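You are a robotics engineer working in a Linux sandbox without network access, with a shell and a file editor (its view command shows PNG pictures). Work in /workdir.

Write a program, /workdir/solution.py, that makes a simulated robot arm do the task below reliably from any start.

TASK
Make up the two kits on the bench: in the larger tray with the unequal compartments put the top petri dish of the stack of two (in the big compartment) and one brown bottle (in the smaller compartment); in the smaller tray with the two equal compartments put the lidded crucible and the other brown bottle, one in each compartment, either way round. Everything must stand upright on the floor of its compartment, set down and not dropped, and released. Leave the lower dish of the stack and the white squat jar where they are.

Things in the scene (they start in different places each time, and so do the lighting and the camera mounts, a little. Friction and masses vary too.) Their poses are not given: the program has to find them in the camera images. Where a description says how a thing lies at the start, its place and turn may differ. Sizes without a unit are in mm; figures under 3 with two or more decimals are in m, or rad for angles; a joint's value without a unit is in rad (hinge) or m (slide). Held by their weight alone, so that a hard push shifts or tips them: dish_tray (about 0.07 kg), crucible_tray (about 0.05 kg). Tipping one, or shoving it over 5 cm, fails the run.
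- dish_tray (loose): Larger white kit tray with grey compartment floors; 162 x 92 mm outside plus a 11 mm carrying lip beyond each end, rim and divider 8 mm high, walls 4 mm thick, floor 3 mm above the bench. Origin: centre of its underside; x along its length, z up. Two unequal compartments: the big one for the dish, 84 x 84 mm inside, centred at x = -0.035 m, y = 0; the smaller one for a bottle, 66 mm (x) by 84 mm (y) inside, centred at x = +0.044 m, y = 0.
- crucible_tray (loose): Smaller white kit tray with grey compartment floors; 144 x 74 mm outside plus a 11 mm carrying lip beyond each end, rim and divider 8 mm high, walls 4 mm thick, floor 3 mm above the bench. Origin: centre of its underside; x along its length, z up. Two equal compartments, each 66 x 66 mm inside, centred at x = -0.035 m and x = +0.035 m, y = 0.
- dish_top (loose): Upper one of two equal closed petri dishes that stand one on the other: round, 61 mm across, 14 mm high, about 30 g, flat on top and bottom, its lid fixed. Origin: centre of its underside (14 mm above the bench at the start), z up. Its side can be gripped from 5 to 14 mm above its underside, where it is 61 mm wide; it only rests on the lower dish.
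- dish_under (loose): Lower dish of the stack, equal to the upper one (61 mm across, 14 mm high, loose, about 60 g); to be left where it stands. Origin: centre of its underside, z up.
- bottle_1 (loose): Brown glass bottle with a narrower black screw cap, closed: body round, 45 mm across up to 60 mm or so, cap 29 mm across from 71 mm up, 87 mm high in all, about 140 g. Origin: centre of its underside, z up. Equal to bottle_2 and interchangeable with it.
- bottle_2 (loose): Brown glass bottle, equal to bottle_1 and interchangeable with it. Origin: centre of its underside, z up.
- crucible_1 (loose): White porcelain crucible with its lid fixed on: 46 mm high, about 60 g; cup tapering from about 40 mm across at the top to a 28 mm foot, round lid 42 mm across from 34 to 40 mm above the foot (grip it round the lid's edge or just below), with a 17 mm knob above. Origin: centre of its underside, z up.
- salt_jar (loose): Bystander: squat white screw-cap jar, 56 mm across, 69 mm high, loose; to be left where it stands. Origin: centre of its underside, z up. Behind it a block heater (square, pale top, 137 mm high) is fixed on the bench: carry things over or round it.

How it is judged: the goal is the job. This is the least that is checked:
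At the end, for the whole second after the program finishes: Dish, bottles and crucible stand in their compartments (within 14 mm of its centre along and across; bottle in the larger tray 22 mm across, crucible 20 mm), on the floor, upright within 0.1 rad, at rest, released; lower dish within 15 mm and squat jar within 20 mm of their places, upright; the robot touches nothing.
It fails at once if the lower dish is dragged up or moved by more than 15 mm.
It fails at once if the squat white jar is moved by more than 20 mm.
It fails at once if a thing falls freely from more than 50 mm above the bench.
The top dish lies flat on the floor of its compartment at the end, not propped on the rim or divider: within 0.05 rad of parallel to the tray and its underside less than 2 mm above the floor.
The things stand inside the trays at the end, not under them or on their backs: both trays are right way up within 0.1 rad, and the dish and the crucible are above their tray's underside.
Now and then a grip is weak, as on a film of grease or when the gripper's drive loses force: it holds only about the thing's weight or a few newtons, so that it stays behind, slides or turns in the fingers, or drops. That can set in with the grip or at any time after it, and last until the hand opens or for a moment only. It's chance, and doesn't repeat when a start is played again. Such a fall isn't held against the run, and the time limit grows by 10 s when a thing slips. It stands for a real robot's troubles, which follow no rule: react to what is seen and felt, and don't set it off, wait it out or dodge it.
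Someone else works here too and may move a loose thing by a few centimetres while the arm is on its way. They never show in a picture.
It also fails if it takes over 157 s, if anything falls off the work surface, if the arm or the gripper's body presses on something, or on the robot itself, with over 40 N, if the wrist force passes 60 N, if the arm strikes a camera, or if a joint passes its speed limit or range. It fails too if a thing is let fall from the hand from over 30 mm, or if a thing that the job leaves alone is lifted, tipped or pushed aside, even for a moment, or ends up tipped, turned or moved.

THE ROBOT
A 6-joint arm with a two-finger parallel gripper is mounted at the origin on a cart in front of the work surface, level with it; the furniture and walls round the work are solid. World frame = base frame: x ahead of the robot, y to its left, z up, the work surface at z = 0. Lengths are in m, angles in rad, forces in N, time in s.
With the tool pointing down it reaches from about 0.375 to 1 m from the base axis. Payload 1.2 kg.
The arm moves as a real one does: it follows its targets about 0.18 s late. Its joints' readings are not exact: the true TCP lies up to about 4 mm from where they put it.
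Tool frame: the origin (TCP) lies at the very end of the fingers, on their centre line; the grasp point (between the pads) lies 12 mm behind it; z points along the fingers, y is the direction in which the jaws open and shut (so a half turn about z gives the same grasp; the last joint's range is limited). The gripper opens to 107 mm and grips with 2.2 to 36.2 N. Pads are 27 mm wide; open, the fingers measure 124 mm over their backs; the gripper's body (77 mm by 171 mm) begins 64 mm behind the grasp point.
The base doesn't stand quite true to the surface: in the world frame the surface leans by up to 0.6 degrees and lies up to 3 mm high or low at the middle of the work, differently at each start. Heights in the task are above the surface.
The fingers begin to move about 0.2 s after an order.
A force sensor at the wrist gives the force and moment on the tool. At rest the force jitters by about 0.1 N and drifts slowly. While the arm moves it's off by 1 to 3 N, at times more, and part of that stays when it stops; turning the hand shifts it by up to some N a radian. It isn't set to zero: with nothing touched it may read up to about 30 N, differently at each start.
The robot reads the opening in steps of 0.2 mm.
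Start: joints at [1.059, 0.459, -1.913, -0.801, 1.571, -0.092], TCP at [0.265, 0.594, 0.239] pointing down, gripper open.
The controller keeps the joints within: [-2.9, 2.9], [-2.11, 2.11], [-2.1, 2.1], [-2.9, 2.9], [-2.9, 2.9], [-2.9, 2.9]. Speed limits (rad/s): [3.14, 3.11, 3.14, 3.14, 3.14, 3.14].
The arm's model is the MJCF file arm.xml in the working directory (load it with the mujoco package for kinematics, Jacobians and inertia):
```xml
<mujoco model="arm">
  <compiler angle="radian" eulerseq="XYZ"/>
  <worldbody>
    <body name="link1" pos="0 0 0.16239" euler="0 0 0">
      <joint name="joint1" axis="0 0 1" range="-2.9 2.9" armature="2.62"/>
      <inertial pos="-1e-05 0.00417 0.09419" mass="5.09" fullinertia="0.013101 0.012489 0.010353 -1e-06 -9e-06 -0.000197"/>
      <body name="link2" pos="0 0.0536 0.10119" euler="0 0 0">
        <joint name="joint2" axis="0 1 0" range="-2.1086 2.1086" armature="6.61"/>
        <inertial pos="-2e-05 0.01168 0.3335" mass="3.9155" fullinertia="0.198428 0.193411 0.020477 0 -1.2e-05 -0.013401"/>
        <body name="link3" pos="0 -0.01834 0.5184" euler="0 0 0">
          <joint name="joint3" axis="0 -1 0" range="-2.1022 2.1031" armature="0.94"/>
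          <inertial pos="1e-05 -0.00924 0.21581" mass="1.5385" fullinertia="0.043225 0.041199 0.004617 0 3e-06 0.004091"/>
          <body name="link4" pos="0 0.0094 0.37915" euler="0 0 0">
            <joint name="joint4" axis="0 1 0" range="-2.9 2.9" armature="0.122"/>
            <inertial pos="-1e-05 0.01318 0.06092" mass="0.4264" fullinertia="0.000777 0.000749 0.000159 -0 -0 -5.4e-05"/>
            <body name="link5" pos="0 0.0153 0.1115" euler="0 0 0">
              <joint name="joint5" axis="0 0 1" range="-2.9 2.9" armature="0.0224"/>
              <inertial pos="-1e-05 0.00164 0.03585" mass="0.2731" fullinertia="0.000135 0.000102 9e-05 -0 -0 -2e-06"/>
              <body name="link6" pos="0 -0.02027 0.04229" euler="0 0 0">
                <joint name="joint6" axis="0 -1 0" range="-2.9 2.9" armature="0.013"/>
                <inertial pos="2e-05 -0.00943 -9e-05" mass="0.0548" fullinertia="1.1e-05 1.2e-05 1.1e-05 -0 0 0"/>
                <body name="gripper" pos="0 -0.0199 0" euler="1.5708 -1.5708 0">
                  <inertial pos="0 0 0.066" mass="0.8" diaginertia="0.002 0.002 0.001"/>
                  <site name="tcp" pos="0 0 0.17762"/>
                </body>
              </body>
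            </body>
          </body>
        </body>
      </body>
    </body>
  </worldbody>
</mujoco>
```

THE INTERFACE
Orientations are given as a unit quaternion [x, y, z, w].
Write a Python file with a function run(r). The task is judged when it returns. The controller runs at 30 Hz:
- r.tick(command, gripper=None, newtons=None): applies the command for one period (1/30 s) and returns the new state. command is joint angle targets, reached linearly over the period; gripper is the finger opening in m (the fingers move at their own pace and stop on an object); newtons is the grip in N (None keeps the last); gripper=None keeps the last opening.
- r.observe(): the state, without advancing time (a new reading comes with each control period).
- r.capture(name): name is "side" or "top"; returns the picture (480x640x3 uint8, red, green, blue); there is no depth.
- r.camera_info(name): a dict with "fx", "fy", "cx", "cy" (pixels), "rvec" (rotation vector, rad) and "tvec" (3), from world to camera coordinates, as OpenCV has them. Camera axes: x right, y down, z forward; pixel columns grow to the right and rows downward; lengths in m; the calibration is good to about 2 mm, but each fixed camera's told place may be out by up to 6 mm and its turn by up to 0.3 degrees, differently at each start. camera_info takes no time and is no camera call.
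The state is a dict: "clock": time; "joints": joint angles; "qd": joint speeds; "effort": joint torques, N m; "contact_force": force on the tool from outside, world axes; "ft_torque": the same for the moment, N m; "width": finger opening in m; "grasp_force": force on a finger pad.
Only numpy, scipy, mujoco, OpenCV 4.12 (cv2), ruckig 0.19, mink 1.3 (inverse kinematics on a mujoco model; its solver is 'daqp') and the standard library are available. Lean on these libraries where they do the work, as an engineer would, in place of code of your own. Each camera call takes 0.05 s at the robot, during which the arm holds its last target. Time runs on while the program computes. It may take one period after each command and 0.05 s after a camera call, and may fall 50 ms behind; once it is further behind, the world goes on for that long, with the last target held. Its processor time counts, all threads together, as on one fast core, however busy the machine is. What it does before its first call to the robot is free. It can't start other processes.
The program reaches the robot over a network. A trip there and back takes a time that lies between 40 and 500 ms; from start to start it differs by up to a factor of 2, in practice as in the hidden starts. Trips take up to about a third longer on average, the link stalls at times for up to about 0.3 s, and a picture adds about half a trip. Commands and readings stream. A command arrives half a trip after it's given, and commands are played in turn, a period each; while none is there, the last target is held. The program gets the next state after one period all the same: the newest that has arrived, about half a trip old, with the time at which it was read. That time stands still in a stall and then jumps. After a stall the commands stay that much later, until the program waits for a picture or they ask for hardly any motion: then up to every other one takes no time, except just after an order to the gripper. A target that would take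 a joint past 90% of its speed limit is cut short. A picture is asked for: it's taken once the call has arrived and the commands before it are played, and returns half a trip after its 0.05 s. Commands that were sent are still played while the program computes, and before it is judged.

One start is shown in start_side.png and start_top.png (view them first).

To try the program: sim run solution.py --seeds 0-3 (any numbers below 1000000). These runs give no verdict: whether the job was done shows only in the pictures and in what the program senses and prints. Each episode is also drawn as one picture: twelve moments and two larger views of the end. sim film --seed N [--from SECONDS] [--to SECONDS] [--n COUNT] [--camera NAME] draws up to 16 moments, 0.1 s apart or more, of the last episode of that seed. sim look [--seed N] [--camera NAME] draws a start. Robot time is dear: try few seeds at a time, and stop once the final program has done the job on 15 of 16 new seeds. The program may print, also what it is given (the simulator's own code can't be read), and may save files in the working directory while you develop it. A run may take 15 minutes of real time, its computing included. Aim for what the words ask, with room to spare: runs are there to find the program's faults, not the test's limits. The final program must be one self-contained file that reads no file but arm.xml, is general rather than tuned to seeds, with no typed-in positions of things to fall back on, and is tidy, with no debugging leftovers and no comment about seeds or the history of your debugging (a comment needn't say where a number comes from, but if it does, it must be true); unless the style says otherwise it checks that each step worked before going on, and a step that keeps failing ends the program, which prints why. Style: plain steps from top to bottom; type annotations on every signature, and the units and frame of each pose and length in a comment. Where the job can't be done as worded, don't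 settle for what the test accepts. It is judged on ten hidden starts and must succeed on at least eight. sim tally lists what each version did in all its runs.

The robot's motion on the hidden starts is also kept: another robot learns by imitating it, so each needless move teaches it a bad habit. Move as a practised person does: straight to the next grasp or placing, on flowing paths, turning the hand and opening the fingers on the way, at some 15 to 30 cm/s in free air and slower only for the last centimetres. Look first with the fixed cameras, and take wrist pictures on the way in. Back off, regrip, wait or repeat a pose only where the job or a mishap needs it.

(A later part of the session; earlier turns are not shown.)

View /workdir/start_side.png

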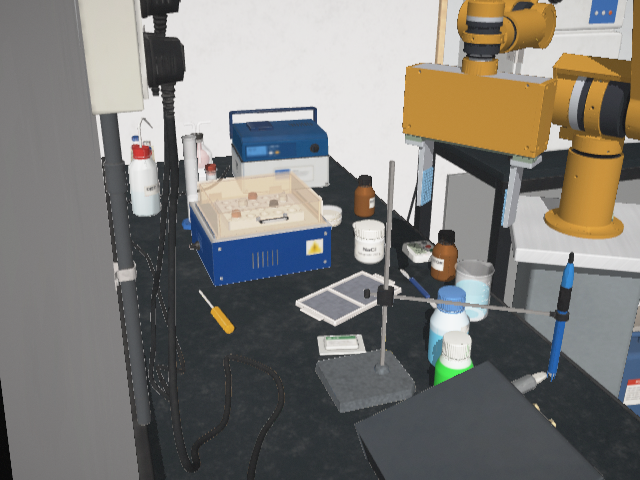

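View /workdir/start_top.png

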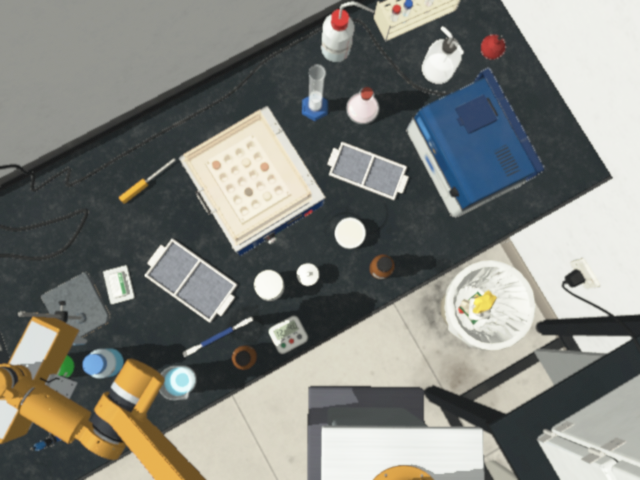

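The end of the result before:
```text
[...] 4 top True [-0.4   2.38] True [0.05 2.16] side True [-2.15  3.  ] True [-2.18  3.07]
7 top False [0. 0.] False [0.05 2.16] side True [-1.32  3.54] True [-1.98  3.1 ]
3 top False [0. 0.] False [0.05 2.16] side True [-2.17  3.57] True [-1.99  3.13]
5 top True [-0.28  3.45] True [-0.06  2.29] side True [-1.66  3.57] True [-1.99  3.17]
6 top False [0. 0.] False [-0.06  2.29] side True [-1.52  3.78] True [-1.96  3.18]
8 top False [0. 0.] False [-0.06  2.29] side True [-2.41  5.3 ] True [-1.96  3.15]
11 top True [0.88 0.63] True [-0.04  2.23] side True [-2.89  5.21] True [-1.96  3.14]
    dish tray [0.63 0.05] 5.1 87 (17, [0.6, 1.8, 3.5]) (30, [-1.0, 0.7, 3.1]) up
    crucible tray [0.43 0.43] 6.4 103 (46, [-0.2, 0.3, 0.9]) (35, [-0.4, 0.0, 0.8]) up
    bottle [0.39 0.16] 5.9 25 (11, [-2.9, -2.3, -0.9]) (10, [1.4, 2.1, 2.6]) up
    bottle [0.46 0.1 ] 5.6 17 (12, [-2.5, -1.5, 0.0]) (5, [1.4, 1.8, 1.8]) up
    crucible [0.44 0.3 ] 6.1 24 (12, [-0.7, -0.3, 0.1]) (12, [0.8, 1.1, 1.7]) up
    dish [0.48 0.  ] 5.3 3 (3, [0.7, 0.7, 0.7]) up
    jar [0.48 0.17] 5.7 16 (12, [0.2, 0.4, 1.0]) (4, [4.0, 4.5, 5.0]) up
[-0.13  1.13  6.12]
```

```bash
cd /workdir; python - <<'E'
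s=open('part1.py').read()
# things carry the bench height under them
s=s.replace('''    base: float = 0.0  # m, its underside above the bench
''','''    base: float = 0.0  # m, its underside above the bench
    ground: float = 0.0  # m, world z of the bench under it
    seen: bool = True  # whether a picture has shown it since it was last handled
    lost: bool = False  # whether it is known not to be at its pose

    @property
    def underside(self) -> float:
        """World z (m) of its underside."""
        return self.ground + self.base

    @property
    def mark(self) -> Array:
        """Centre of its upper outline (m, world frame)."""
        return np.array([*self.pose[:2], self.underside + self.kind.shape[:, 2].max()])

    def solid(self, shape: Array | None = None) -> Array:
        """Its shape, or another one given in its own frame, in the world frame (m)."""
        return planar((self.kind.shape if shape is None else shape) + [0, 0, self.underside], self.pose)

    def bulk(self) -> Array:
        """A convex solid round all of it (m, world frame)."""
        if self.kind.compartments:
            return self.solid(self.kind.shape + np.sign(self.kind.shape) * [TRAY_LIP, 0, 0])
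        return self.solid(drum(self.kind.radius, 0.0, self.kind.height, 16))

    def local(self, points: Array) -> Array:
        """x and y (m) in its own frame of points given in the world frame."""
        cos, sin = np.cos(self.pose[2]), np.sin(self.pose[2])
        return (points[..., :2] - self.pose[:2]) @ np.array([[cos, -sin], [sin, cos]])

    def distance(self, other: "Thing") -> float:
        """Between the centres, along the bench (m)."""
        return float(np.linalg.norm(self.pose[:2] - other.pose[:2]))
''')
s=s.replace('''def solid_of(thing: Thing) -> Array:
    """The solid that gives a thing's outline (m, world frame)."""
    return planar(thing.kind.shape + [0, 0, thing.base], thing.pose)


''','')
s=s.replace("camera.outline(solid_of(thing))","camera.outline(thing.solid())").replace("planar(BOTTLE_CAP + [0, 0, thing.base], thing.pose)","thing.solid(BOTTLE_CAP)")
s=s.replace('''        across = planar(outline.points - [*thing.pose[:2], 0], np.array([0, 0, -thing.pose[2]]))[:, 1]
''','''        across = thing.local(outline.points)[:, 1]
''')
s=s.replace('''    top = outline.points.copy()
    top[:, 2] = top[:, 2].max()
    foot = top * [1, 1, 0] if thing.kind is DISH else outline.points
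''','''    top, foot = outline.points.copy(), outline.points.copy()
    top[:, 2] = thing.mark[2]
    if thing.kind is DISH:
        foot[:, 2] = thing.ground  # it may stand on its twin
''')
s=s.replace("thing = Thing(thing.kind, thing.pose + step, thing.base)","thing = replace(thing, pose=thing.pose + step)")
s=s.replace('''    top = thing.base + thing.kind.shape[:, 2].max()
    centre = camera.project(np.array([*thing.pose[:2], top]))
    half = int(np.linalg.norm(camera.project(np.array([thing.pose[0], thing.pose[1] + span, top])) - centre) / 2)
''','''    centre = camera.project(thing.mark)
    half = int(np.linalg.norm(camera.project(thing.mark + [0, span, 0]) - centre) / 2)
''').replace("half + 1].T), top)","half + 1].T), thing.mark[2])")
s=s.replace("Thing(thing.kind, np.array([*thing.pose[:2], yaw]), thing.base)","replace(thing, pose=np.array([*thing.pose[:2], yaw]))").replace("Thing(thing.kind, pose, thing.base)","replace(thing, pose=pose)")
s=s.replace("dataclass, field","dataclass, replace").replace("Any, Iterator","Any, Callable")
s=s.replace('''def visible_share(camera: Camera, thing: Thing, hidden: Array) -> float:
    """How much of a thing's outline is in view, in the direction in which that is least."""
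    outline = outline_from_above(camera, thing)
''','''def visible_share(outline: Outline, hidden: Array) -> float:
    """How much of an outline is in view, in the direction in which that is least."""
''')
s=s[:s.index('def bench_plane')]+'''def bench_plane(picture: Picture, things: list[Thing]) -> Array:
    """[a, b, c] of the bench surface z = a x + b y + c, from how high white things stand in the side picture."""
    camera = picture.camera
    middle = np.mean([thing.pose[:2] for thing in things], axis=0)
    hidden = {thing: picture.hidden | camera.cover([other.bulk() for other in things if other.pose[1] > thing.pose[1]])
              for thing in things if thing.kind.colour == "white"}
    prior = np.diag(np.array([0.005, 0.005, 0.004]) ** -2.0)
    plane = np.zeros(3)  # two slopes, and the height at the middle
    for reach in (4.5, 2.0):
        slopes, misses = [], []
        for thing, mask in hidden.items():
            outline = camera.outline(replace(thing, ground=np.append(thing.pose[:2] - middle, 1.0) @ plane).solid())
            downward = np.abs(outline.normals[:, 1]) if thing.kind.compartments else -outline.normals[:, 1]
            found, offsets = picture.edges(outline[in_view(outline.pixels, mask) & (downward > 0.7)], "white", reach)
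            where = np.column_stack([found.points[:, :2] - middle, np.ones(len(found))])
            slopes.append(camera.slopes(found, [np.eye(3)[2]]) * where)
            misses.append(offsets)
        plane = plane + robust_step(np.concatenate(slopes), np.concatenate(misses), prior, -prior @ plane, 1.0)[0]
    return np.append(plane[:2], plane[2] - plane[:2] @ middle)
'''
# kinds
s=s.replace('''    opening: float = 0.0  # of the jaws, to come down round it
''','')
s=s.replace("0.074, 0.029, 0.074, 0.050, (0.0, 0.17, 0.35))","0.074, 0.029, 0.050, (0.0, 0.18, 0.35, 0.5))").replace("0.042, 0.084, 0.058, (0.0, 0.17, 0.35))","0.042, 0.060, (0.0, 0.18, 0.35))").replace("0.061, 0.096, 0.068, (0.0, 0.12))","0.061, 0.069, (0.0, 0.12, 0.24))")
a=s.index('    def solve(self');b=s.index('    def arm_solids')
s=s[:a]+'''    def solve(self, pose: Array, guess: Array, rounds: int = 2) -> Array:
        """Joint angles near the guess for a hand pose."""
        rotation, position = hand_frame(pose)
        self.task.set_target(mink.SE3.from_rotation_and_translation(mink.SO3.from_matrix(rotation), position))
        self.config.update(guess)
        for _ in range(rounds):
            self.config.integrate_inplace(mink.solve_ik(self.config, [self.task], 1.0, "daqp", 1e-6, limits=[]), 1.0)
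        return self.config.q.copy()

    def reach(self, pose: Array) -> Array | None:
        """Joint angles for a hand pose with the wrist turned back towards the base; None if out of reach.

        With the wrist pointing outwards, as at the start, the elbow's range keeps the hand beyond 0.61 m.
        """
        azimuth = np.arctan2(pose[1], pose[0])
        joints = self.solve(pose, np.array([azimuth, 0.9, -1.4, 2.2, -np.pi / 2, azimuth - pose[3]]), 4)
        reached = np.linalg.norm(self.task.compute_error(self.config)) < 0.001
        return joints if reached and np.all(np.abs(joints) < self.LIMITS) and joints[2] < -0.5 else None

'''+s[b:]
s=s.replace("LIMITS = np.array([2.85, 2.06, 2.07, 2.86, 2.85, 2.85])","LIMITS = np.array([2.85, 2.06, 2.07, 2.82, 2.85, 2.82])")
s=s.replace('''

# ---------------------------------------------------------------- shapes
''','''

class Mishap(Exception):
    """Something went wrong that another try may put right; the message says what."""


# ---------------------------------------------------------------- shapes
''')
open('part1.py','w').write(s)
E
cat > part2.py <<'E'


# ---------------------------------------------------------------- the scene

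GOOD_FIT = 0.7  # share of the visible outline that must lie on edges
ENOUGH_IN_VIEW = 0.22  # share of an outline from which a thing can be located


def find_best(picture: Picture, kind: Kind, count: int) -> list[Thing]:
    """The things of a kind anywhere within reach in a top picture."""
    centre = picture.camera.unproject(picture.camera.middle, 0.0)
    guess = Thing(kind, np.array([*centre[:2], 0.0]), DISH.height if kind is DISH else 0.0)
    yaws = np.arange(0.0, np.pi, 0.1) if kind.compartments else np.zeros(1)
    fits = search(picture, guess, 0.45, yaws, count + 3)[:count]
    if fits[count - 1][1] < (0.3 if kind is DISH else GOOD_FIT):
        raise StepFailed(f"the top picture does not show {count} {kind.name}")
    return [thing for thing, _ in fits]


def tell_dish_from_jar(picture: Picture) -> tuple[Thing, Thing]:
    """The top dish and the jar. Both are white discs from above, but the dish's is the wider."""
    centre = picture.camera.unproject(picture.camera.middle, 0.0)
    guess = Thing(DISH, np.array([*centre[:2], 0.0]), DISH.height)
    discs = []
    for disc, _ in search(picture, guess, 0.45, np.zeros(1), 5):
        as_jar = replace(disc, kind=JAR, base=0.0)
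        as_jar.pose = np.append(picture.camera.unproject(picture.camera.project(disc.mark), as_jar.mark[2])[:2], 0.0)
        (disc, dish_fit), (as_jar, jar_fit) = fit(picture, disc), fit(picture, as_jar)
        inside = picture.camera.project(disc.solid(drum(0.02, DISH.height, DISH.height)))
        column, row = np.round(inside).astype(int).T
        if max(dish_fit, jar_fit) > GOOD_FIT and np.ptp(picture.rgb[row, column], axis=1).mean() < 35:
            discs.append((max(dish_fit, jar_fit), disc, as_jar))
    if len(discs) < 2:
        raise StepFailed("the top picture does not show both the dishes and the jar")
    first, second = sorted(discs, key=lambda entry: -entry[0])[:2]
    if excess_width(picture, first[1]) < excess_width(picture, second[1]):
        first, second = second, first
    return first[1], second[2]


def excess_width(picture: Picture, disc: Thing) -> float:
    """By how many pixels a white disc's radius exceeds the expected one, measured where no wall shows."""
    camera = picture.camera
    rim = camera.outline(disc.solid(drum(disc.kind.radius, disc.kind.height, disc.kind.height, 64)))
    wall = camera.project(disc.mark - [0, 0, 0.05]) - camera.project(disc.mark)
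    found, offsets = picture.edges(rim[rim.normals @ wall < 0.15 * np.linalg.norm(wall) + 0.2], "white", 2.5)
    return float(robust_step(np.column_stack([found.normals, np.ones(len(found))]), offsets, 1e-3 * np.eye(3))[0][2])


def find_clutter(picture: Picture, things: list[Thing]) -> list[Array]:
    """Outlines (pixels) of whatever else stands on the bench in a top picture."""
    rgb = cv2.GaussianBlur(picture.rgb, (3, 3), 0).astype(int)
    column, row = np.round(picture.camera.project(np.concatenate([thing.bulk() for thing in things]))).astype(int).T
    bench = np.median([level for level in rgb[row, column].mean(axis=1) if level < 100])
    mask = (rgb.mean(axis=2) > bench + 45) | (np.ptp(rgb, axis=2) > 30)
    mask &= ~picture.hidden & ~picture.camera.cover([thing.bulk() for thing in things], 2)
    mask = cv2.morphologyEx(mask.astype(np.uint8), cv2.MORPH_OPEN, np.ones((3, 3), np.uint8))
    blobs = []
    for contour in cv2.findContours(mask, cv2.RETR_EXTERNAL, cv2.CHAIN_APPROX_SIMPLE)[0]:
        left, top, width, height = cv2.boundingRect(contour)
        at_border = min(left, top, PICTURE_SIZE[1] - left - width, PICTURE_SIZE[0] - top - height) == 0
        if cv2.contourArea(contour) > 30 and not at_border:  # the floor and the walls reach the border
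            blobs.append(cv2.convexHull(contour)[:, 0].astype(float))
    return blobs


class Scene:
    """Where everything is, kept up to date from the pictures."""

    LARGE = 0.012  # m^2; clutter that covers more is an instrument as high as the heater
    SMALL_HEIGHT = 0.022  # m, taken for other clutter; the hand keeps away from it anyway if it can

    def __init__(self, top: Picture, side: Picture) -> None:
        self.top, self.side = top.camera, side.camera
        self.dish_tray = find_best(top, DISH_TRAY, 1)[0]
        self.crucible_tray = find_best(top, CRUCIBLE_TRAY, 1)[0]
        self.bottles = find_best(top, BOTTLE, 2)
        self.crucible = find_best(top, CRUCIBLE, 1)[0]
        self.dish, self.jar = tell_dish_from_jar(top)
        self.lower_dish = replace(self.dish, pose=self.dish.pose.copy(), base=0.0)
        self.trays = [self.dish_tray, self.crucible_tray]
        self.things = [*self.trays, *self.bottles, self.crucible, self.dish, self.lower_dish, self.jar]
        self.orient_dish_tray(top)
        self.clutter = find_clutter(top, self.things)
        self.plane = np.zeros(3)  # [a, b, c] of the bench surface z = a x + b y + c
        # The first side picture shows the bench's height best: the arm neither hides nor shades anything.
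        self.first_side = side
        self.first_things = [replace(thing, pose=thing.pose.copy()) for thing in self.things
                             if thing is not self.lower_dish]
        side.hidden = self.side.cover([np.array([[x, y, z] for x, y in footprint for z in (0.0, HEATER_HEIGHT)])
                                       for footprint, large in self.footprints() if large
                                       and footprint[:, 1].max() > min(tray.pose[1] for tray in self.trays)], 4)

    def orient_dish_tray(self, picture: Picture) -> None:
        """Give the dish tray the half turn that puts its off-centre divider on the white line."""
        (centre, half_length, _), _ = DISH_TRAY.compartments
        divider = lattice((centre + half_length + 0.002, -0.03, 0.008), (0, 0.03, 0), (1, 13, 1))
        levels = [map_coordinates(picture.channels["white"], self.top.project(self.dish_tray.solid(line)).T[::-1],
                                  order=1).mean() for line in (divider, divider * [-1, 1, 1])]
        if levels[1] > levels[0]:
            self.dish_tray.pose[2] += np.pi

    def ground(self, points: Array) -> Array:
        """World z (m) of the bench under points."""
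        return points[..., :2] @ self.plane[:2] + self.plane[2]

    def footprints(self) -> list[tuple[Array, bool]]:
        """The clutter's outlines on the bench (m, world x and y), and whether each is a large instrument."""
        result = []
        for blob in self.clutter:
            low, high = (self.top.unproject(blob, z)[:, :2].astype(np.float32) for z in (0.0, HEATER_HEIGHT))
            large = cv2.contourArea(low) > self.LARGE
            if large:  # its foot and its top both lie within what shows
                low = cv2.intersectConvexConvex(low * 1000, high * 1000)[1][:, 0] / 1000
            result.append((low, large))
        return result

    def recalibrate(self, pictures: list[Picture], rotation: Array, position: Array) -> None:
        """Correct the cameras by the still hand, and with them the bench's height and all that was seen before."""
        things = self.things + self.first_things
        pixels = [self.top.project(thing.mark) for thing in things]
        for picture in pictures:
            calibrate(picture, rotation, position, from_above=picture.camera is self.top)
        for again in (True, False):
            for thing, pixel in zip(things, pixels):
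                thing.ground = float(self.ground(thing.pose))
                if thing.seen:
                    thing.pose[:2] = self.top.unproject(pixel, thing.mark[2])[:2]
            if again and self.top.calibrated and self.side.calibrated:
                self.plane = bench_plane(self.first_side, self.first_things)

    def hidden_for(self, thing: Thing, hidden: Array) -> Array:
        """The mask of what is hidden in the top picture, with the taller things close to this one added."""
        taller = [other.bulk() for other in self.things if not other.lost and other.distance(thing) < 0.13
                  and other.base + other.kind.height > thing.base + thing.kind.height + 0.005]
        return hidden | self.top.cover(taller, 1) if taller else hidden

    def update(self, picture: Picture, held: Thing | None) -> None:
        """Follow every thing that shows in a top picture."""
        arm = picture.hidden
        for thing in self.things:
            if thing is held or thing is self.lower_dish:
                continue
            picture.hidden = self.hidden_for(thing, arm)
            if not thing.lost:
                share = visible_share(outline_from_above(self.top, thing), picture.hidden)
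                if share < ENOUGH_IN_VIEW:
                    continue
                found, quality = fit(picture, thing)
                if quality > GOOD_FIT:
                    self.put(thing, found.pose, seen=True)
                    continue
            found = self.find_again(picture, thing)
            if found is not None:
                if thing.seen and thing.distance(found) > 0.008:
                    print(f"the {thing.kind.name} has moved by {thing.distance(found) * 1000:.0f} mm")
                self.put(thing, found.pose, seen=True)
            elif not thing.lost and share > 0.5 and quality < 0.35:
                thing.lost = True
        picture.hidden = arm

    def find_again(self, picture: Picture, thing: Thing) -> Thing | None:
        """A thing that is not where it was, if it shows nearby and is not one of the others."""
        yaws = thing.pose[2] + (np.arange(-3, 4) * 0.1 if thing.kind.compartments else np.zeros(1))
        others = [other for other in self.things if other is not thing and not other.lost
                  and bool(other.kind.compartments) == bool(thing.kind.compartments)]
        for found, quality in search(picture, thing, 0.25 if thing.lost else 0.07, yaws, 6 if thing.lost else 3):
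            if (quality > 0.8 and visible_share(outline_from_above(self.top, found), picture.hidden) > ENOUGH_IN_VIEW
                    and all(found.distance(other) > 0.012 for other in others)):
                return found
        return None

    def put(self, thing: Thing, pose: Array, seen: bool) -> None:
        """Note a thing's pose [x, y, yaw], and from that what it stands on."""
        stacked = thing is self.dish and thing.seen and thing.base == DISH.height
        thing.pose, thing.ground, thing.seen, thing.lost = pose, float(self.ground(pose)), seen, False
        if stacked:  # until the hand takes it, the stack goes where its top goes
            self.lower_dish.pose = pose.copy()
        if thing is self.dish and thing.distance(self.lower_dish) < DISH.radius:
            thing.base = DISH.height
        elif not thing.kind.compartments:
            on_tray = any(np.all(np.abs(tray.local(pose)) < tray.kind.shape.max(axis=0)[:2]) for tray in self.trays)
            thing.base = TRAY_FLOOR if on_tray else 0.0


# ---------------------------------------------------------------- planning

PERIOD = 1 / 30  # s
TRAVEL_SPEED = 0.26  # m/s
UP_SPEED = 0.15  # m/s
DOWN_SPEED = 0.11  # m/s
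TOUCH_SPEED = 0.008  # m/s
TURN_SPEED = 1.4  # rad/s
BLEND_TICKS = 15  # periods over which a corner is rounded
SIDE_MARGIN = 0.012  # m, kept beside things on the way
TOP_MARGIN = 0.018  # m, kept above them
CARRY_HEIGHT = 0.035  # m, of a carried thing's underside above the bench: low, so that a slip does little harm
WIDE_OPEN = 0.104  # m


@dataclass(frozen=True)
class Slot:
    """One compartment of a tray."""

    tray: Thing
    index: int

    def centre(self) -> Array:
        """Middle of its floor (m, world frame)."""
        return self.tray.solid(np.array([[self.tray.kind.compartments[self.index][0], 0.0, TRAY_FLOOR]]))[0]

    def holds(self, thing: Thing) -> bool:
        """Whether a thing stands well inside it."""
        centre, *half = self.tray.kind.compartments[self.index]
        play = np.minimum(np.array(half) - thing.kind.radius, 0.012)
        return not thing.lost and bool(np.all(np.abs(self.tray.local(thing.pose) - [centre, 0.0]) < play))


@dataclass
class Grasp:
    """How the hand takes a thing and sets it down."""

    pick_heading: float  # rad
    place_heading: float  # rad
    lean: float  # rad
    opening: float  # m
    cost: float


class HeightMap:
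    """Heights (m above the bench) of what is in the hand's way, widened by a margin (m)."""

    CELL = 0.002  # m
    EXTENT = 1.0  # m from the base, ahead and to each side

    def __init__(self, scene: Scene, margin: float, without: list[Thing],
                 small_clutter: float = Scene.SMALL_HEIGHT) -> None:
        self.scene = scene
        areas = [(HEATER_HEIGHT if large else small_clutter, footprint) for footprint, large in scene.footprints()]
        areas += [(thing.base + thing.kind.height, thing.bulk()[:, :2]) for thing in scene.things
                  if thing not in without]
        self.grid = np.zeros((int(2 * self.EXTENT / self.CELL), int(self.EXTENT / self.CELL)), np.uint8)  # mm
        for height, area in sorted(areas, key=lambda pair: pair[0]):
            hull = cv2.convexHull(self.cells(area))
            cv2.fillConvexPoly(self.grid, hull, round(height * 1000))
            cv2.polylines(self.grid, [hull], True, round(height * 1000), max(1, round(2 * margin / self.CELL)))

    def cells(self, points: Array) -> Array:
        """Column and row of points (m, world frame)."""
        return np.round((points[..., :2] + [0.0, self.EXTENT]) / self.CELL).astype(np.int32)

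    def overlap(self, poses: Array, hand: Array, load: Array) -> Array:
        """For each hand pose, how far (m) it would have to rise to be clear; negative if it is clear.

        hand: points in the tool frame; load: points of a held thing, from the TCP along the world's axes.
        """
        rotations, positions = hand_frame(poses)
        points = np.concatenate([hand @ rotations.transpose(0, 2, 1), np.broadcast_to(load, (len(poses), *load.shape))],
                                axis=1) + positions[:, None]
        cells = self.cells(points).clip(0, np.array(self.grid.shape[::-1]) - 1)
        return (self.grid[cells[..., 1], cells[..., 0]] / 1000 + self.scene.ground(points) - points[..., 2]).max(axis=1)


def hand_points(*openings: float) -> Array:
    """Points on the underside of the hand (m, tool frame), with the fingers at each of the openings (m)."""
    body = lattice((-0.023, -0.086, -FINGER_LENGTH), (0.023, 0.086, 0), (3, 10, 1))
    bracket = lattice((*HAND_BRACKET[0, :2], -FINGER_LENGTH), (*HAND_BRACKET[-1, :2], 0), (2, 3, 1))
    return np.concatenate([body, bracket, *(finger for opening in openings for finger in finger_boxes(opening))])


def load_points(thing: Thing | None) -> Array:
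    """Points round a held thing's underside (m, from the TCP along the world's axes)."""
    if thing is None:
        return np.zeros((0, 3))
    return drum(thing.kind.radius, -thing.kind.grip_height, 0.0, 12)[:12]


def pick_pose(thing: Thing, grasp: Grasp) -> Array:
    """Hand pose for taking a thing."""
    return holding_pose(np.array([*thing.pose[:2], thing.underside]), thing.kind, grasp.pick_heading, grasp.lean)


def place_pose(thing: Thing, slot: Slot, grasp: Grasp) -> Array:
    """Hand pose with the held thing on the floor of its compartment."""
    return holding_pose(slot.centre(), thing.kind, grasp.place_heading, grasp.lean)


def holding_pose(foot: Array, kind: Kind, heading: float, lean: float) -> Array:
    """Hand pose round an upright thing whose underside is at foot (m, world frame)."""
    return np.array([*foot[:2], foot[2] + kind.grip_height, heading, lean])


def raised(pose: Array, rise: float) -> Array:
    """The hand pose moved up by rise (m)."""
    return pose + [0, 0, rise, 0, 0]


def crowding(scene: Scene, poses: Array, hand: Array, without: list[Thing]) -> Array:
    """A cost for each hand pose that grows as the hand comes close to things; infinite if it would touch."""
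    cost = np.zeros(len(poses))
    for margin, price, small_clutter in ((0.003, np.inf, Scene.SMALL_HEIGHT), (0.009, 4.0, Scene.SMALL_HEIGHT),
                                         (0.016, 1.0, Scene.SMALL_HEIGHT), (0.025, 0.3, Scene.SMALL_HEIGHT),
                                         (0.008, 0.8, HEATER_HEIGHT)):
        overlap = HeightMap(scene, margin, without, small_clutter).overlap(poses, hand, load_points(None))
        cost += np.where(overlap > -min(margin, 0.006), price, 0.0)
    return cost


def choose_grasp(scene: Scene, model: Model, thing: Thing, slot: Slot, heading_now: float,
                 taken: Grasp | None = None) -> Grasp | None:
    """The grasp with room at both ends and the least turning. If taken, only the setting down is chosen anew."""
    kind = thing.kind
    turns = np.arange(-14, 15) * 0.19  # rad, from the direction away from the base
    leans = [taken.lean] if taken else sorted({sign * lean for lean in kind.leans for sign in (1, -1)})
    openings = (WIDE_OPEN, kind.grip_width + 0.024)
    ends = []
    for foot, widths, without in ((np.array([*thing.pose[:2], thing.underside]), openings, [thing, scene.lower_dish]),
                                  (slot.centre(), (kind.release,), [thing])):
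        headings = np.arctan2(foot[1], foot[0]) + turns
        poses = np.array([holding_pose(foot, kind, heading, lean) for lean in leans for heading in headings])
        without = without[:1] if thing is not scene.dish else without + scene.trays
        ends.append((poses.reshape(len(leans), -1, 5), np.stack(
            [crowding(scene, poses, hand_points(width), without).reshape(len(leans), -1) for width in widths], -1)))
    (picks, pick_cost), (places, place_cost) = ends
    if taken:
        picks, pick_cost = pick_pose(thing, taken)[None, None], np.zeros((1, 1, 1))
    pick_cost = pick_cost + np.array([0.0, 0.9])[:pick_cost.shape[2]]
    cost = (pick_cost.min(axis=2) + 0.4 * np.abs(picks[..., 3] - heading_now))[:, :, None] + place_cost[:, None, :, 0]
    cost += 0.4 * np.abs(picks[:, :, None, 3] - places[:, None, :, 3]) + 0.15 * np.abs(turns)
    cost += (0.5 / max(kind.leans) * np.abs(leans))[:, None, None]
    while np.isfinite(cost.min()):
        lean, pick, place = np.unravel_index(cost.argmin(), cost.shape)
        if any(model.reach(raised(places[lean, place], rise)) is None for rise in (0.055, 0.0)):
            cost[lean, :, place] = np.inf
        elif not taken and any(model.reach(raised(picks[lean, pick], rise)) is None for rise in (0.0, 0.055)):
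            cost[lean, pick] = np.inf
        else:
            return Grasp(picks[lean, pick, 3], places[lean, place, 3], leans[lean],
                         openings[pick_cost[lean, pick].argmin()], float(cost.min()))
    return None


def upper_hull(heights: Array) -> Array:
    """The lowest line without a dip that passes over evenly spaced heights."""
    corners = [0]
    while corners[-1] < len(heights) - 1:
        ahead = np.arange(corners[-1] + 1, len(heights))
        corners.append(ahead[np.argmax((heights[ahead] - heights[corners[-1]]) / (ahead - corners[-1]))])
    return np.interp(np.arange(len(heights)), corners, heights[corners])


def arch(heights: HeightMap, model: Model, start: Array, goal: Array, hand: Array, held: Thing | None) -> Array:
    """Hand poses from over the start to over the goal: the short way, round or over what stands between."""
    scene, load = heights.scene, load_points(held)
    along = np.linspace(0, 1, 33)
    chord = goal[:2] - start[:2]
    # A carried thing stays over the part of the bench on which things were seen to stand.
    bench = cv2.convexHull(np.concatenate([thing.bulk()[:, :2] for thing in scene.first_things + scene.things]).astype(np.float32))
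    options = []
    for bulge, skew in [(0.0, 1.0), *itertools.product((-0.24, -0.16, -0.08, 0.08, 0.16, 0.24), (0.6, 1.0, 1.6))]:
        poses = start + along[:, None] * (goal - start)
        shape = 4 * along ** skew * (1 - along ** skew) if skew >= 1 else 4 * (1 - along) ** (1 / skew) * (1 - (1 - along) ** (1 / skew))
        poses[:, :2] += bulge * shape[:, None] * [-chord[1], chord[0]]
        if held and bulge and any(cv2.pointPolygonTest(bench, (x, y), True) < 0.01 for x, y in poses[4:-4:4, :2]):
            continue
        needed = poses[:, 2] + heights.overlap(poses, hand, load) + TOP_MARGIN
        if held:
            needed = np.maximum(needed, scene.ground(poses) + held.kind.grip_height + CARRY_HEIGHT)
        poses[:, 2] = upper_hull(np.maximum(needed, poses[:, 2]))
        length = np.linalg.norm(np.diff(np.vstack([start, poses, goal])[:, :3], axis=0), axis=1).sum()
        options.append((length + (1.5 if held else 0.2) * poses[:, 2].mean(), poses))
    for _, poses in sorted(options, key=lambda pair: pair[0]):
        if all(model.reach(pose) is not None for pose in poses[[0, 8, 16, 24, 32]]):
            return poses
    raise Mishap("no clear way within the arm's reach")


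def flowing(corners: Array, durations: Array, blend: int = BLEND_TICKS) -> Array:
    """One sample a period along straight legs of the given durations (s), with the corners rounded."""
    times = np.concatenate([[0.0], np.cumsum(durations + 1e-6)])
    ticks = np.arange(-(blend // 2), times[-1] / PERIOD + blend // 2 + 1) * PERIOD
    legs = np.column_stack([np.interp(ticks, times, column) for column in corners.T])
    window = np.hanning(blend + 2)[1:-1]
    return convolve1d(legs, window / window.sum(), axis=0, mode="nearest")[1:]


def leg_durations(poses: Array) -> Array:
    """Time (s) for each leg between hand poses."""
    legs = np.diff(poses, axis=0)
    upright = np.hypot(legs[:, 0], legs[:, 1]) < 1e-6
    speeds = np.where(upright, np.where(legs[:, 2] > 0, UP_SPEED, DOWN_SPEED), TRAVEL_SPEED)
    return np.maximum(np.linalg.norm(legs[:, :3], axis=1) / speeds, np.abs(legs[:, 3:]).max(axis=1) / TURN_SPEED)


def choose_view(scene: Scene, model: Model, heights: HeightMap, way: Array, targets: list[Thing],
                held: Thing | None, opening: float, onward: bool, plate: bool = False) -> Array | None:
    """A hand pose from which the top camera sees the targets, on or near a way and close to its end.

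    onward: whether the hand goes on to the way's end afterwards. plate: whether the hand's plate must show too.
    """
    start, end = way[0], way[-1]
    ring = np.array([end + [radius * np.cos(a), radius * np.sin(a), 0, 0, 0]
                     for radius in (0.06, 0.1, 0.15, 0.22, 0.3) for a in np.arange(12) * np.pi / 6])
    ring[:, 3] += np.arctan2(ring[:, 1], ring[:, 0]) - np.arctan2(end[1], end[0])
    rise = (heights.overlap(ring, hand_points(opening), load_points(held)) + TOP_MARGIN).clip(0)
    ring[:, 2] += rise
    to_start, to_end = (np.linalg.norm((ring - pose)[:, :3], axis=1) for pose in (start, end))
    detour = to_start + onward * (to_end - np.linalg.norm((end - start)[:3])) + rise
    views = np.vstack([way[::2], ring])
    costs = np.linalg.norm((views - end)[:, :3], axis=1) + np.append(np.zeros(len(way[::2])), 0.05 + 2 * detour)
    if held:
        costs[len(way[::2]):] = np.inf
    outlines = [(outline_from_above(scene.top, target), scene.hidden_for(target, np.zeros(PICTURE_SIZE, bool)),
                 0.3 if target.kind.compartments else 0.55) for target in targets]
    for view in views[np.argsort(costs)][:np.isfinite(costs).sum()]:
        joints = model.reach(view)
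        if joints is None:
            continue
        arm = scene.top.cover(model.arm_solids(joints), 3)
        hidden = arm | scene.top.cover(model.hand_solids(joints, opening) + held_solids(held, view), 3)
        if any(visible_share(outline, hidden | others) < least * visible_share(outline, others)
               for outline, others, least in outlines):
            continue
        rotation, position = hand_frame(view)
        if not plate or visible_share(scene.top.outline(HAND_PLATE @ rotation.T + position), arm) > 0.25:
            return view
    return None


def held_solids(held: Thing | None, pose: Array) -> list[Array]:
    """The solid round a held thing (m, world frame) at a hand pose, if there is one."""
    if held is None:
        return []
    return [drum(held.kind.radius, 0.0, held.kind.height, 12) + pose[:3] - [0, 0, held.kind.grip_height]]


# ---------------------------------------------------------------- the robot at work

GRIP_FORCE = 12.0  # N
BUMP_FORCE = 14.0  # N of sudden change at the wrist
TOUCH_FORCE = 2.5  # N
TRIES = 4  # for each thing


class Worker:
    """The robot, with what it knows of the scene and what it holds."""

    def __init__(self, robot: Any) -> None:
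        self.robot = robot
        self.model = Model()
        self.state = robot.observe()
        self.joints = np.array(self.state["joints"])  # last targets
        self.pose: Array | None = None  # last target hand pose, once the wrist is turned over
        self.opening = WIDE_OPEN  # m, last ordered
        self.held: Thing | None = None
        self.forces = deque([self.state["contact_force"]], maxlen=15)  # N, of the last half second
        self.cameras = {name: Camera(robot.camera_info(name)) for name in ("top", "side")}
        self.scene = Scene(self.picture("top"), self.picture("side"))

    # ---- sensing

    def picture(self, name: str) -> Picture:
        """Take a picture, and mark what the robot hides in it."""
        camera, rgb = self.cameras[name], self.robot.capture(name)
        self.state = self.robot.observe()
        solids = self.model.arm_solids(self.state["joints"]) if name == "top" else []
        return Picture(camera, rgb, camera.cover(solids))

    def look(self, still: bool = False) -> None:
        """Bring the scene up to date. While the hand stands still, it also serves to correct the cameras."""
        top = self.picture("top")
        joints = self.state["joints"]
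        if still:
            side = [self.picture("side")] if self.scene.dish.base == DISH.height else []  # only its grip needs that
            self.scene.recalibrate([top, *side], *self.model.tool(joints))
        hand = self.model.hand_solids(joints, self.state["width"]) + held_solids(self.held, self.pose)
        top.hidden = top.hidden | self.scene.top.cover(hand, 3)
        self.scene.update(top, self.held)

    def felt_pose(self) -> Array:
        """The last target hand pose, with the position that the joints read."""
        return np.concatenate([self.model.tool(self.state["joints"])[1], self.pose[3:]])

    def check_hand(self) -> None:
        """Raise a Mishap if the hand has run into something or lost what it held."""
        if self.held and self.state["width"] < self.held.kind.grip_width - 0.005:
            raise Mishap(f"the {self.held.kind.name} slipped out of the fingers")
        if np.linalg.norm(self.forces[-1] - self.forces[0]) > BUMP_FORCE:
            self.step(self.felt_pose())
            raise Mishap("the hand ran into something")

    # ---- moving

    def tick(self, joints: Array, opening: float | None = None) -> None:
        """Send joint targets, and perhaps a new opening (m), for one period."""
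        self.joints = joints
        self.state = self.robot.tick(joints, gripper=opening, newtons=None if opening is None else GRIP_FORCE)
        self.forces.append(self.state["contact_force"])
        if opening is not None:
            self.opening = opening

    def step(self, pose: Array, opening: float | None = None) -> None:
        """Send a hand pose for one period."""
        self.pose = pose
        self.tick(self.model.solve(pose, self.joints), opening)

    def wait(self, done: Callable[[], bool], seconds: float) -> bool:
        """Hold still until done, for at most so many seconds."""
        for _ in range(round(seconds / PERIOD)):
            if done():
                return True
            self.tick(self.joints)
        return done()

    def settle(self) -> None:
        """Hold still until the arm has caught up with its target."""
        self.wait(lambda: np.linalg.norm((self.felt_pose() - self.pose)[:3]) < 0.001, 1.0)

    def follow(self, corners: Array, opening: float | None = None) -> None:
        """Move from the present pose through the corners; set the opening (m) once up at the first one."""
        corners = np.vstack([self.pose, corners])
        durations = leg_durations(corners)
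        order = round(durations[0] / PERIOD) if opening != self.opening else None
        for count, pose in enumerate(flowing(corners, durations)):
            self.step(pose, opening if count == order else None)
            self.check_hand()

    def height_map(self) -> HeightMap:
        """What is in the way just now."""
        return HeightMap(self.scene, SIDE_MARGIN, [self.held])

    def way_to(self, goal: Array, opening: float | None = None, heights: HeightMap | None = None) -> Array:
        """Hand poses from over the present pose to over the goal."""
        openings = (self.held.kind.grip_width,) if self.held else (self.opening, opening or self.opening)
        return arch(heights or self.height_map(), self.model, self.pose, goal, hand_points(*openings), self.held)

    def turn_wrist_over(self, goal: Array, target: Thing, opening: float) -> None:
        """From the start, swing the wrist over on the way to a view of the first target, and look from there."""
        start = self.model.tool(self.joints)[1]
        heights = self.height_map()
        high = HEATER_HEIGHT + 0.08  # m; the swinging fingers pass over the heater
        hover = raised(goal, 0.045)
        way = arch(heights, self.model, np.array([*(0.4 * start[:2] + 0.6 * goal[:2]), high - 0.06, *goal[3:]]), hover,
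                   hand_points(opening), None)
        view = choose_view(self.scene, self.model, heights, way, [target], None, opening, onward=True, plate=True)
        view = way[0] if view is None else view
        over = self.model.reach(np.array([*(0.15 * start[:2] + 0.85 * view[:2]), high, view[3], 0.0]))
        if over is None:
            raise StepFailed("no room to turn the wrist over")
        corners = np.array([self.joints, (self.joints + over) / 2 - [0, 0.1, 0, 0, 0, 0], over, self.model.reach(view)])
        for count, joints in enumerate(flowing(corners, np.array([1.0, 1.0, 0.45]), 25)):
            self.tick(joints, opening if count == 0 else None)
        self.pose = view
        self.settle()
        self.look(still=True)

    def look_on_the_way(self, goal: Array, target: Thing, opening: float | None = None) -> None:
        """Go towards a goal as far as the camera still sees the target, and look: it may have been moved."""
        heights = self.height_map()
        way = self.way_to(goal, opening, heights)
        width = self.held.kind.grip_width if self.held else opening
        view = choose_view(self.scene, self.model, heights, way, [target], self.held, width, onward=True)
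        if view is None or np.linalg.norm((view - way[0])[:2]) < 0.03:  # the last picture was taken from here
            return
        on_way = np.flatnonzero((way == view).all(axis=1))
        self.follow(way[:on_way[0] + 1] if len(on_way) else np.vstack([self.way_to(view, opening, heights), view]), opening)
        self.look()

    def go_and_look(self, targets: list[Thing], around: float = 0.0) -> None:
        """Take the hand out of the camera's way and look at the targets, and a radius (m) around each."""
        heights = self.height_map()
        over = self.way_to(self.pose, heights=heights)[:1]
        areas = [replace(target, kind=replace(JAR, shape=drum(around, 0.0, 0.01))) for target in targets] if around else []
        view = choose_view(self.scene, self.model, heights, over, targets + areas, None, self.opening, onward=False)
        if view is None:
            view = choose_view(self.scene, self.model, heights, over, targets[:1], None, self.opening, onward=False)
        if view is None:
            raise StepFailed(f"the arm cannot get out of the way of the {targets[0].kind.name}")
        self.follow(np.vstack([self.way_to(view, heights=heights), view]))
        self.look()

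    # ---- the steps of the job

    def plan(self, thing: Thing, slot: Slot, taken: Grasp | None = None) -> Grasp:
        """Choose how to hold a thing."""
        heading = np.arctan2(thing.pose[1], thing.pose[0]) if self.pose is None else self.pose[3]
        grasp = choose_grasp(self.scene, self.model, thing, slot, heading, taken)
        if grasp is None:
            raise Mishap(f"the hand has no room for the {thing.kind.name}")
        return grasp

    def pick(self, thing: Thing, slot: Slot) -> Grasp:
        """Go to a thing and grip it."""
        grasp = self.plan(thing, slot)
        before = replace(thing, pose=thing.pose.copy())
        if self.pose is None:
            self.turn_wrist_over(pick_pose(thing, grasp), thing, grasp.opening)
        else:
            self.look_on_the_way(pick_pose(thing, grasp), thing, grasp.opening)
        if thing.lost:
            raise Mishap(f"the {thing.kind.name} is no longer where it was")
        if thing.distance(before) > 0.004:
            grasp = self.plan(thing, slot)
        goal = pick_pose(thing, grasp)
        self.follow(np.vstack([self.way_to(goal, grasp.opening), goal]), grasp.opening)
        self.step(goal, 0.0)
        self.wait(lambda: False, 0.15)
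        self.held = thing
        self.look(still=True)
        self.wait(lambda: self.state["grasp_force"] > 0.6 * GRIP_FORCE or self.state["width"] < 0.01, 1.0)
        if abs(self.state["width"] - thing.kind.grip_width) > 0.003:
            raise Mishap(f"the jaws closed to {self.state['width'] * 1000:.0f} mm on the {thing.kind.name}")
        thing.seen = False
        return grasp

    def place(self, thing: Thing, slot: Slot, grasp: Grasp) -> None:
        """Carry the held thing to its compartment, set it down and let it go."""
        before = replace(slot.tray, pose=slot.tray.pose.copy())
        self.look_on_the_way(place_pose(thing, slot, grasp), slot.tray)
        if slot.tray.distance(before) > 0.004:
            grasp = self.plan(thing, slot, replace(grasp, pick_heading=self.pose[3]))
        goal = place_pose(thing, slot, grasp)
        self.set_down(self.way_to(goal), goal)
        self.let_go()

    def set_down(self, way: Array, goal: Array) -> None:
        """Follow a way, then come down to the goal pose and on slowly until the held thing is felt to stand."""
        near, beyond = 0.0035, 0.005  # m above and below the goal
        corners = np.vstack([self.pose, way, raised(goal, near), raised(goal, -beyond)])
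        durations = leg_durations(corners)
        durations[-1] = (near + beyond) / TOUCH_SPEED
        poses = flowing(corners, durations)
        for pose in np.vstack([poses, np.tile(poses[-1], (10, 1))]):
            self.step(pose)
            felt = self.felt_pose()
            push = self.forces[-1][2] - min(force[2] for force in self.forces)
            if np.linalg.norm((felt - goal)[:2]) < 0.004 and push > TOUCH_FORCE * (1 if felt[2] < goal[2] + near + 0.001 else 2.5):
                self.pose = np.array([*pose[:2], felt[2], *pose[3:]])
                return
            self.check_hand()
        print(f"the floor was not felt under the {self.held.kind.name}; the next picture will tell")

    def let_go(self) -> None:
        """Open the fingers a little, and look round meanwhile."""
        thing = self.held
        self.step(self.pose, thing.kind.release)
        self.wait(lambda: False, 0.15)
        self.look(still=True)
        if not self.wait(lambda: self.state["width"] > thing.kind.release - 0.003, 1.5):
            raise StepFailed(f"the fingers do not open from the {thing.kind.name}")
        self.held = None
        self.forces = deque([self.state["contact_force"]], maxlen=self.forces.maxlen)
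        self.scene.put(thing, np.array([*self.pose[:2], 0.0]), seen=False)

    def recover(self, thing: Thing) -> None:
        """After a mishap: free the hand, rise, and find the thing again."""
        raise StepFailed("todo")


def assign_slots(scene: Scene) -> dict[Thing, Slot]:
    """Which thing goes where, in the order of work: the tall bottles first, which makes room for the low grips."""
    far, near = sorted((Slot(scene.crucible_tray, index) for index in (0, 1)),
                       key=lambda slot: -np.linalg.norm(slot.centre()[:2]))
    # The arm starts on the left, so the left bottle goes first, to the left tray.
    bottles = sorted(scene.bottles, key=lambda bottle: -bottle.pose[1])
    slots = sorted((Slot(scene.dish_tray, 1), far), key=lambda slot: -slot.tray.pose[1])
    return {**dict(zip(bottles, slots)), scene.crucible: near, scene.dish: Slot(scene.dish_tray, 0)}


def make_kits(worker: Worker) -> None:
    """Put each thing in its compartment, until the pictures show them all there."""
    slots = assign_slots(worker.scene)
    tries = dict.fromkeys(slots, 0)
    while True:
        waiting = [thing for thing, slot in slots.items() if not slot.holds(thing)]
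        unseen = [thing for thing in slots if not thing.seen]
        if not waiting and not unseen:
            return
        thing = (waiting or unseen)[0]
        tries[thing] += 1
        if tries[thing] > TRIES:
            raise StepFailed(f"the {thing.kind.name} is not seen in its compartment after {TRIES} tries")
        try:
            if not waiting:
                worker.go_and_look(unseen)
            elif thing.lost:
                worker.go_and_look([thing], 0.07)
            else:
                worker.place(thing, slots[thing], worker.pick(thing, slots[thing]))
        except Mishap as mishap:
            print(mishap)
            worker.recover(thing)


def run(r: Any) -> None:
    """Do the job, or say why not."""
    try:
        make_kits(Worker(r))
        print("both kits are made up")
    except StepFailed as failure:
        print(f"giving up: {failure}")
E
sed -i 's/^import itertools/import itertools\nfrom collections import deque/' part1.py
cat part1.py part2.py > solution.py
cat > t6.py <<'E'
from dv import G,F
from solution import *
import time
np.set_printoptions(precision=3,suppress=True,linewidth=200)
m=Model();o=[]
for i,d in enumerate(G):
    t=time.process_time()
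    cam=Camera(d['top_info']);q=d['s']['joints'];top=Picture(cam,d['top'],cam.cover(m.arm_solids(q)))
    sc=Scene(top,Picture(Camera(d['side_info']),d['side'],np.zeros((480,640),bool)))
    t1=time.process_time()
    j=replace(sc.dish,pose=np.append(cam.unproject(cam.project(sc.jar.mark),.028)[:2],0))
    print(i,round(t1-t,2),sc.dish.pose,sc.jar.pose,excess_width(top,sc.dish),excess_width(top,j),sc.dish_tray.pose)
    H=HeightMap(sc,.003,[]);o.append(cv2.applyColorMap((H.grid[350:900,50:500].T[::-1,::-1]*1.8).astype('u1'),cv2.COLORMAP_JET))
    for th,sl in assign_slots(sc).items():
        t=time.process_time();g=choose_grasp(sc,m,th,sl,.4);print('   ',th.kind.name,th.pose[:2],sl.centre()[:2],g and np.array(list(vars(g).values())),round(time.process_time()-t,3))
        sc.put(th,np.append(sl.centre()[:2],0),False)
cv2.imwrite('pics/maps.png',np.vstack([np.hstack(o[:4]),np.hstack(o[4:])]))
E
python t6.py
```

View /workdir/pics/maps.png

```text
0 0.41 [0.504 0.194 0.   ] [0.451 0.263 0.   ] 0.14726489092902 -0.888387410083081 [0.441 0.433 1.313]
    bottle [0.412 0.195] [0.452 0.475] [0.442 0.431 0.18  0.104 0.258] 0.039
    bottle [0.56  0.103] [0.674 0.106] [0.373 0.346 0.    0.104 0.05 ] 0.038
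    crucible [0.498 0.006] [0.632 0.05 ] [0.582 0.648 0.    0.104 0.185] 0.037
    dish [0.504 0.194] [0.432 0.399] [-0.013  0.366  0.24   0.104  2.474] 0.033
1 0.28 [0.488 0.194 0.   ] [0.383 0.126 0.   ] 0.21324819966582614 -0.902418587367479 [0.438 0.421 1.06 ]
    bottle [0.419 0.047] [0.459 0.459] [-0.647 -0.544  0.     0.104  0.66 ] 0.038
    bottle [0.515 0.036] [0.675 0.076] [0.449 0.493 0.    0.104 0.094] 0.037
    crucible [0.518 0.114] [0.624 0.028] [1.358 1.185 0.    0.104 0.623] 0.034
    dish [0.488 0.194] [0.42 0.39] [0.377 0.368 0.24  0.104 0.87 ] 0.03
2 0.25 [0.4  0.15 0.  ] [0.539 0.148 0.   ] 0.2632375401082136 -0.7500029851829707 [0.632 0.051 0.711]
    bottle [0.431 0.23 ] [0.53  0.499] [0.49  0.566 0.18  0.104 0.275] 0.038
    bottle [ 0.522 -0.078] [0.665 0.08 ] [0.231 0.12  0.    0.104 0.112] 0.035
    crucible [0.445 0.045] [0.476 0.455] [0.861 0.763 0.    0.104 0.524] 0.033
    dish [0.4  0.15] [0.605 0.028] [-0.402 -0.143  0.24   0.104  1.253] 0.03
3 0.23 [0.414 0.316 0.   ] [0.495 0.071 0.   ] 0.362094800988429 -0.793566334172729 [0.623 0.029 0.656]
    bottle [0.462 0.18 ] [0.521 0.509] [0.372 0.394 0.18  0.104 0.257] 0.035
    bottle [0.413 0.107] [0.658 0.056] [0.254 0.275 0.    0.104 0.095] 0.031
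    crucible [ 0.491 -0.067] [0.493 0.445] [0.434 1.495 0.    0.104 0.852] 0.028
    dish [0.414 0.316] [0.595 0.008] [ 0.082 -0.177  0.12   0.104  1.809] 0.028
4 0.24 [0.436 0.208 0.   ] [0.465 0.013 0.   ] 0.10350322592845668 -0.8141556509404687 [0.646 0.056 0.916]
    bottle [0.544 0.116] [0.469 0.436] [0.401 0.369 0.    0.104 0.07 ] 0.041
    bottle [ 0.52  -0.057] [0.672 0.091] [-0.299 -0.246  0.     0.104  0.358] 0.041
    crucible [0.464 0.098] [0.425 0.382] [0.968 0.543 0.18  0.104 0.683] 0.037
    dish [0.436 0.208] [0.624 0.028] [0.446 0.425 0.24  0.104 0.583] 0.037
5 0.25 [0.478 0.005 0.   ] [0.472 0.173 0.   ] -0.003912614319832445 -0.9052827532821817 [0.628 0.049 0.703]
    bottle [0.389 0.156] [0.454 0.453] [0.001 0.025 0.    0.104 0.283] 0.036
    bottle [0.454 0.096] [0.662 0.077] [0.398 0.307 0.18  0.104 0.246] 0.035
    crucible [0.437 0.298] [0.403 0.405] [0.408 0.407 0.35  0.104 0.561] 0.031
    dish [0.478 0.005] [0.601 0.026] [0.389 0.424 0.24  0.104 0.575] 0.031
6 0.24 [ 0.452 -0.004  0.   ] [0.516 0.16  0.   ] -0.06900164487339581 -0.9136541797790517 [0.464 0.439 0.845]
    bottle [0.407 0.299] [0.493 0.472] [0.444 0.573 0.    0.104 0.098] 0.037
    bottle [0.432 0.145] [0.676 0.069] [0.323 0.291 0.    0.104 0.072] 0.036
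    crucible [0.441 0.218] [0.621 0.025] [0.08  0.23  0.    0.104 0.217] 0.033
    dish [ 0.452 -0.004] [0.441 0.413] [0.37  0.372 0.24  0.104 0.87 ] 0.031
7 0.24 [0.452 0.173 0.   ] [0.534 0.125 0.   ] 0.0654881193187339 -0.8024033408838368 [0.465 0.42  0.81 ]
    bottle [0.292 0.306] [0.496 0.452] [0.428 0.55  0.    0.104 0.888] 0.035
    bottle [0.432 0.09 ] [0.714 0.128] [0.395 0.367 0.18  0.104 0.222] 0.035
    crucible [0.453 0.259] [0.69  0.062] [0.899 0.849 0.    0.104 0.633] 0.032
    dish [0.452 0.173] [0.441 0.395] [0.176 0.16  0.24  0.104 0.681] 0.039
```

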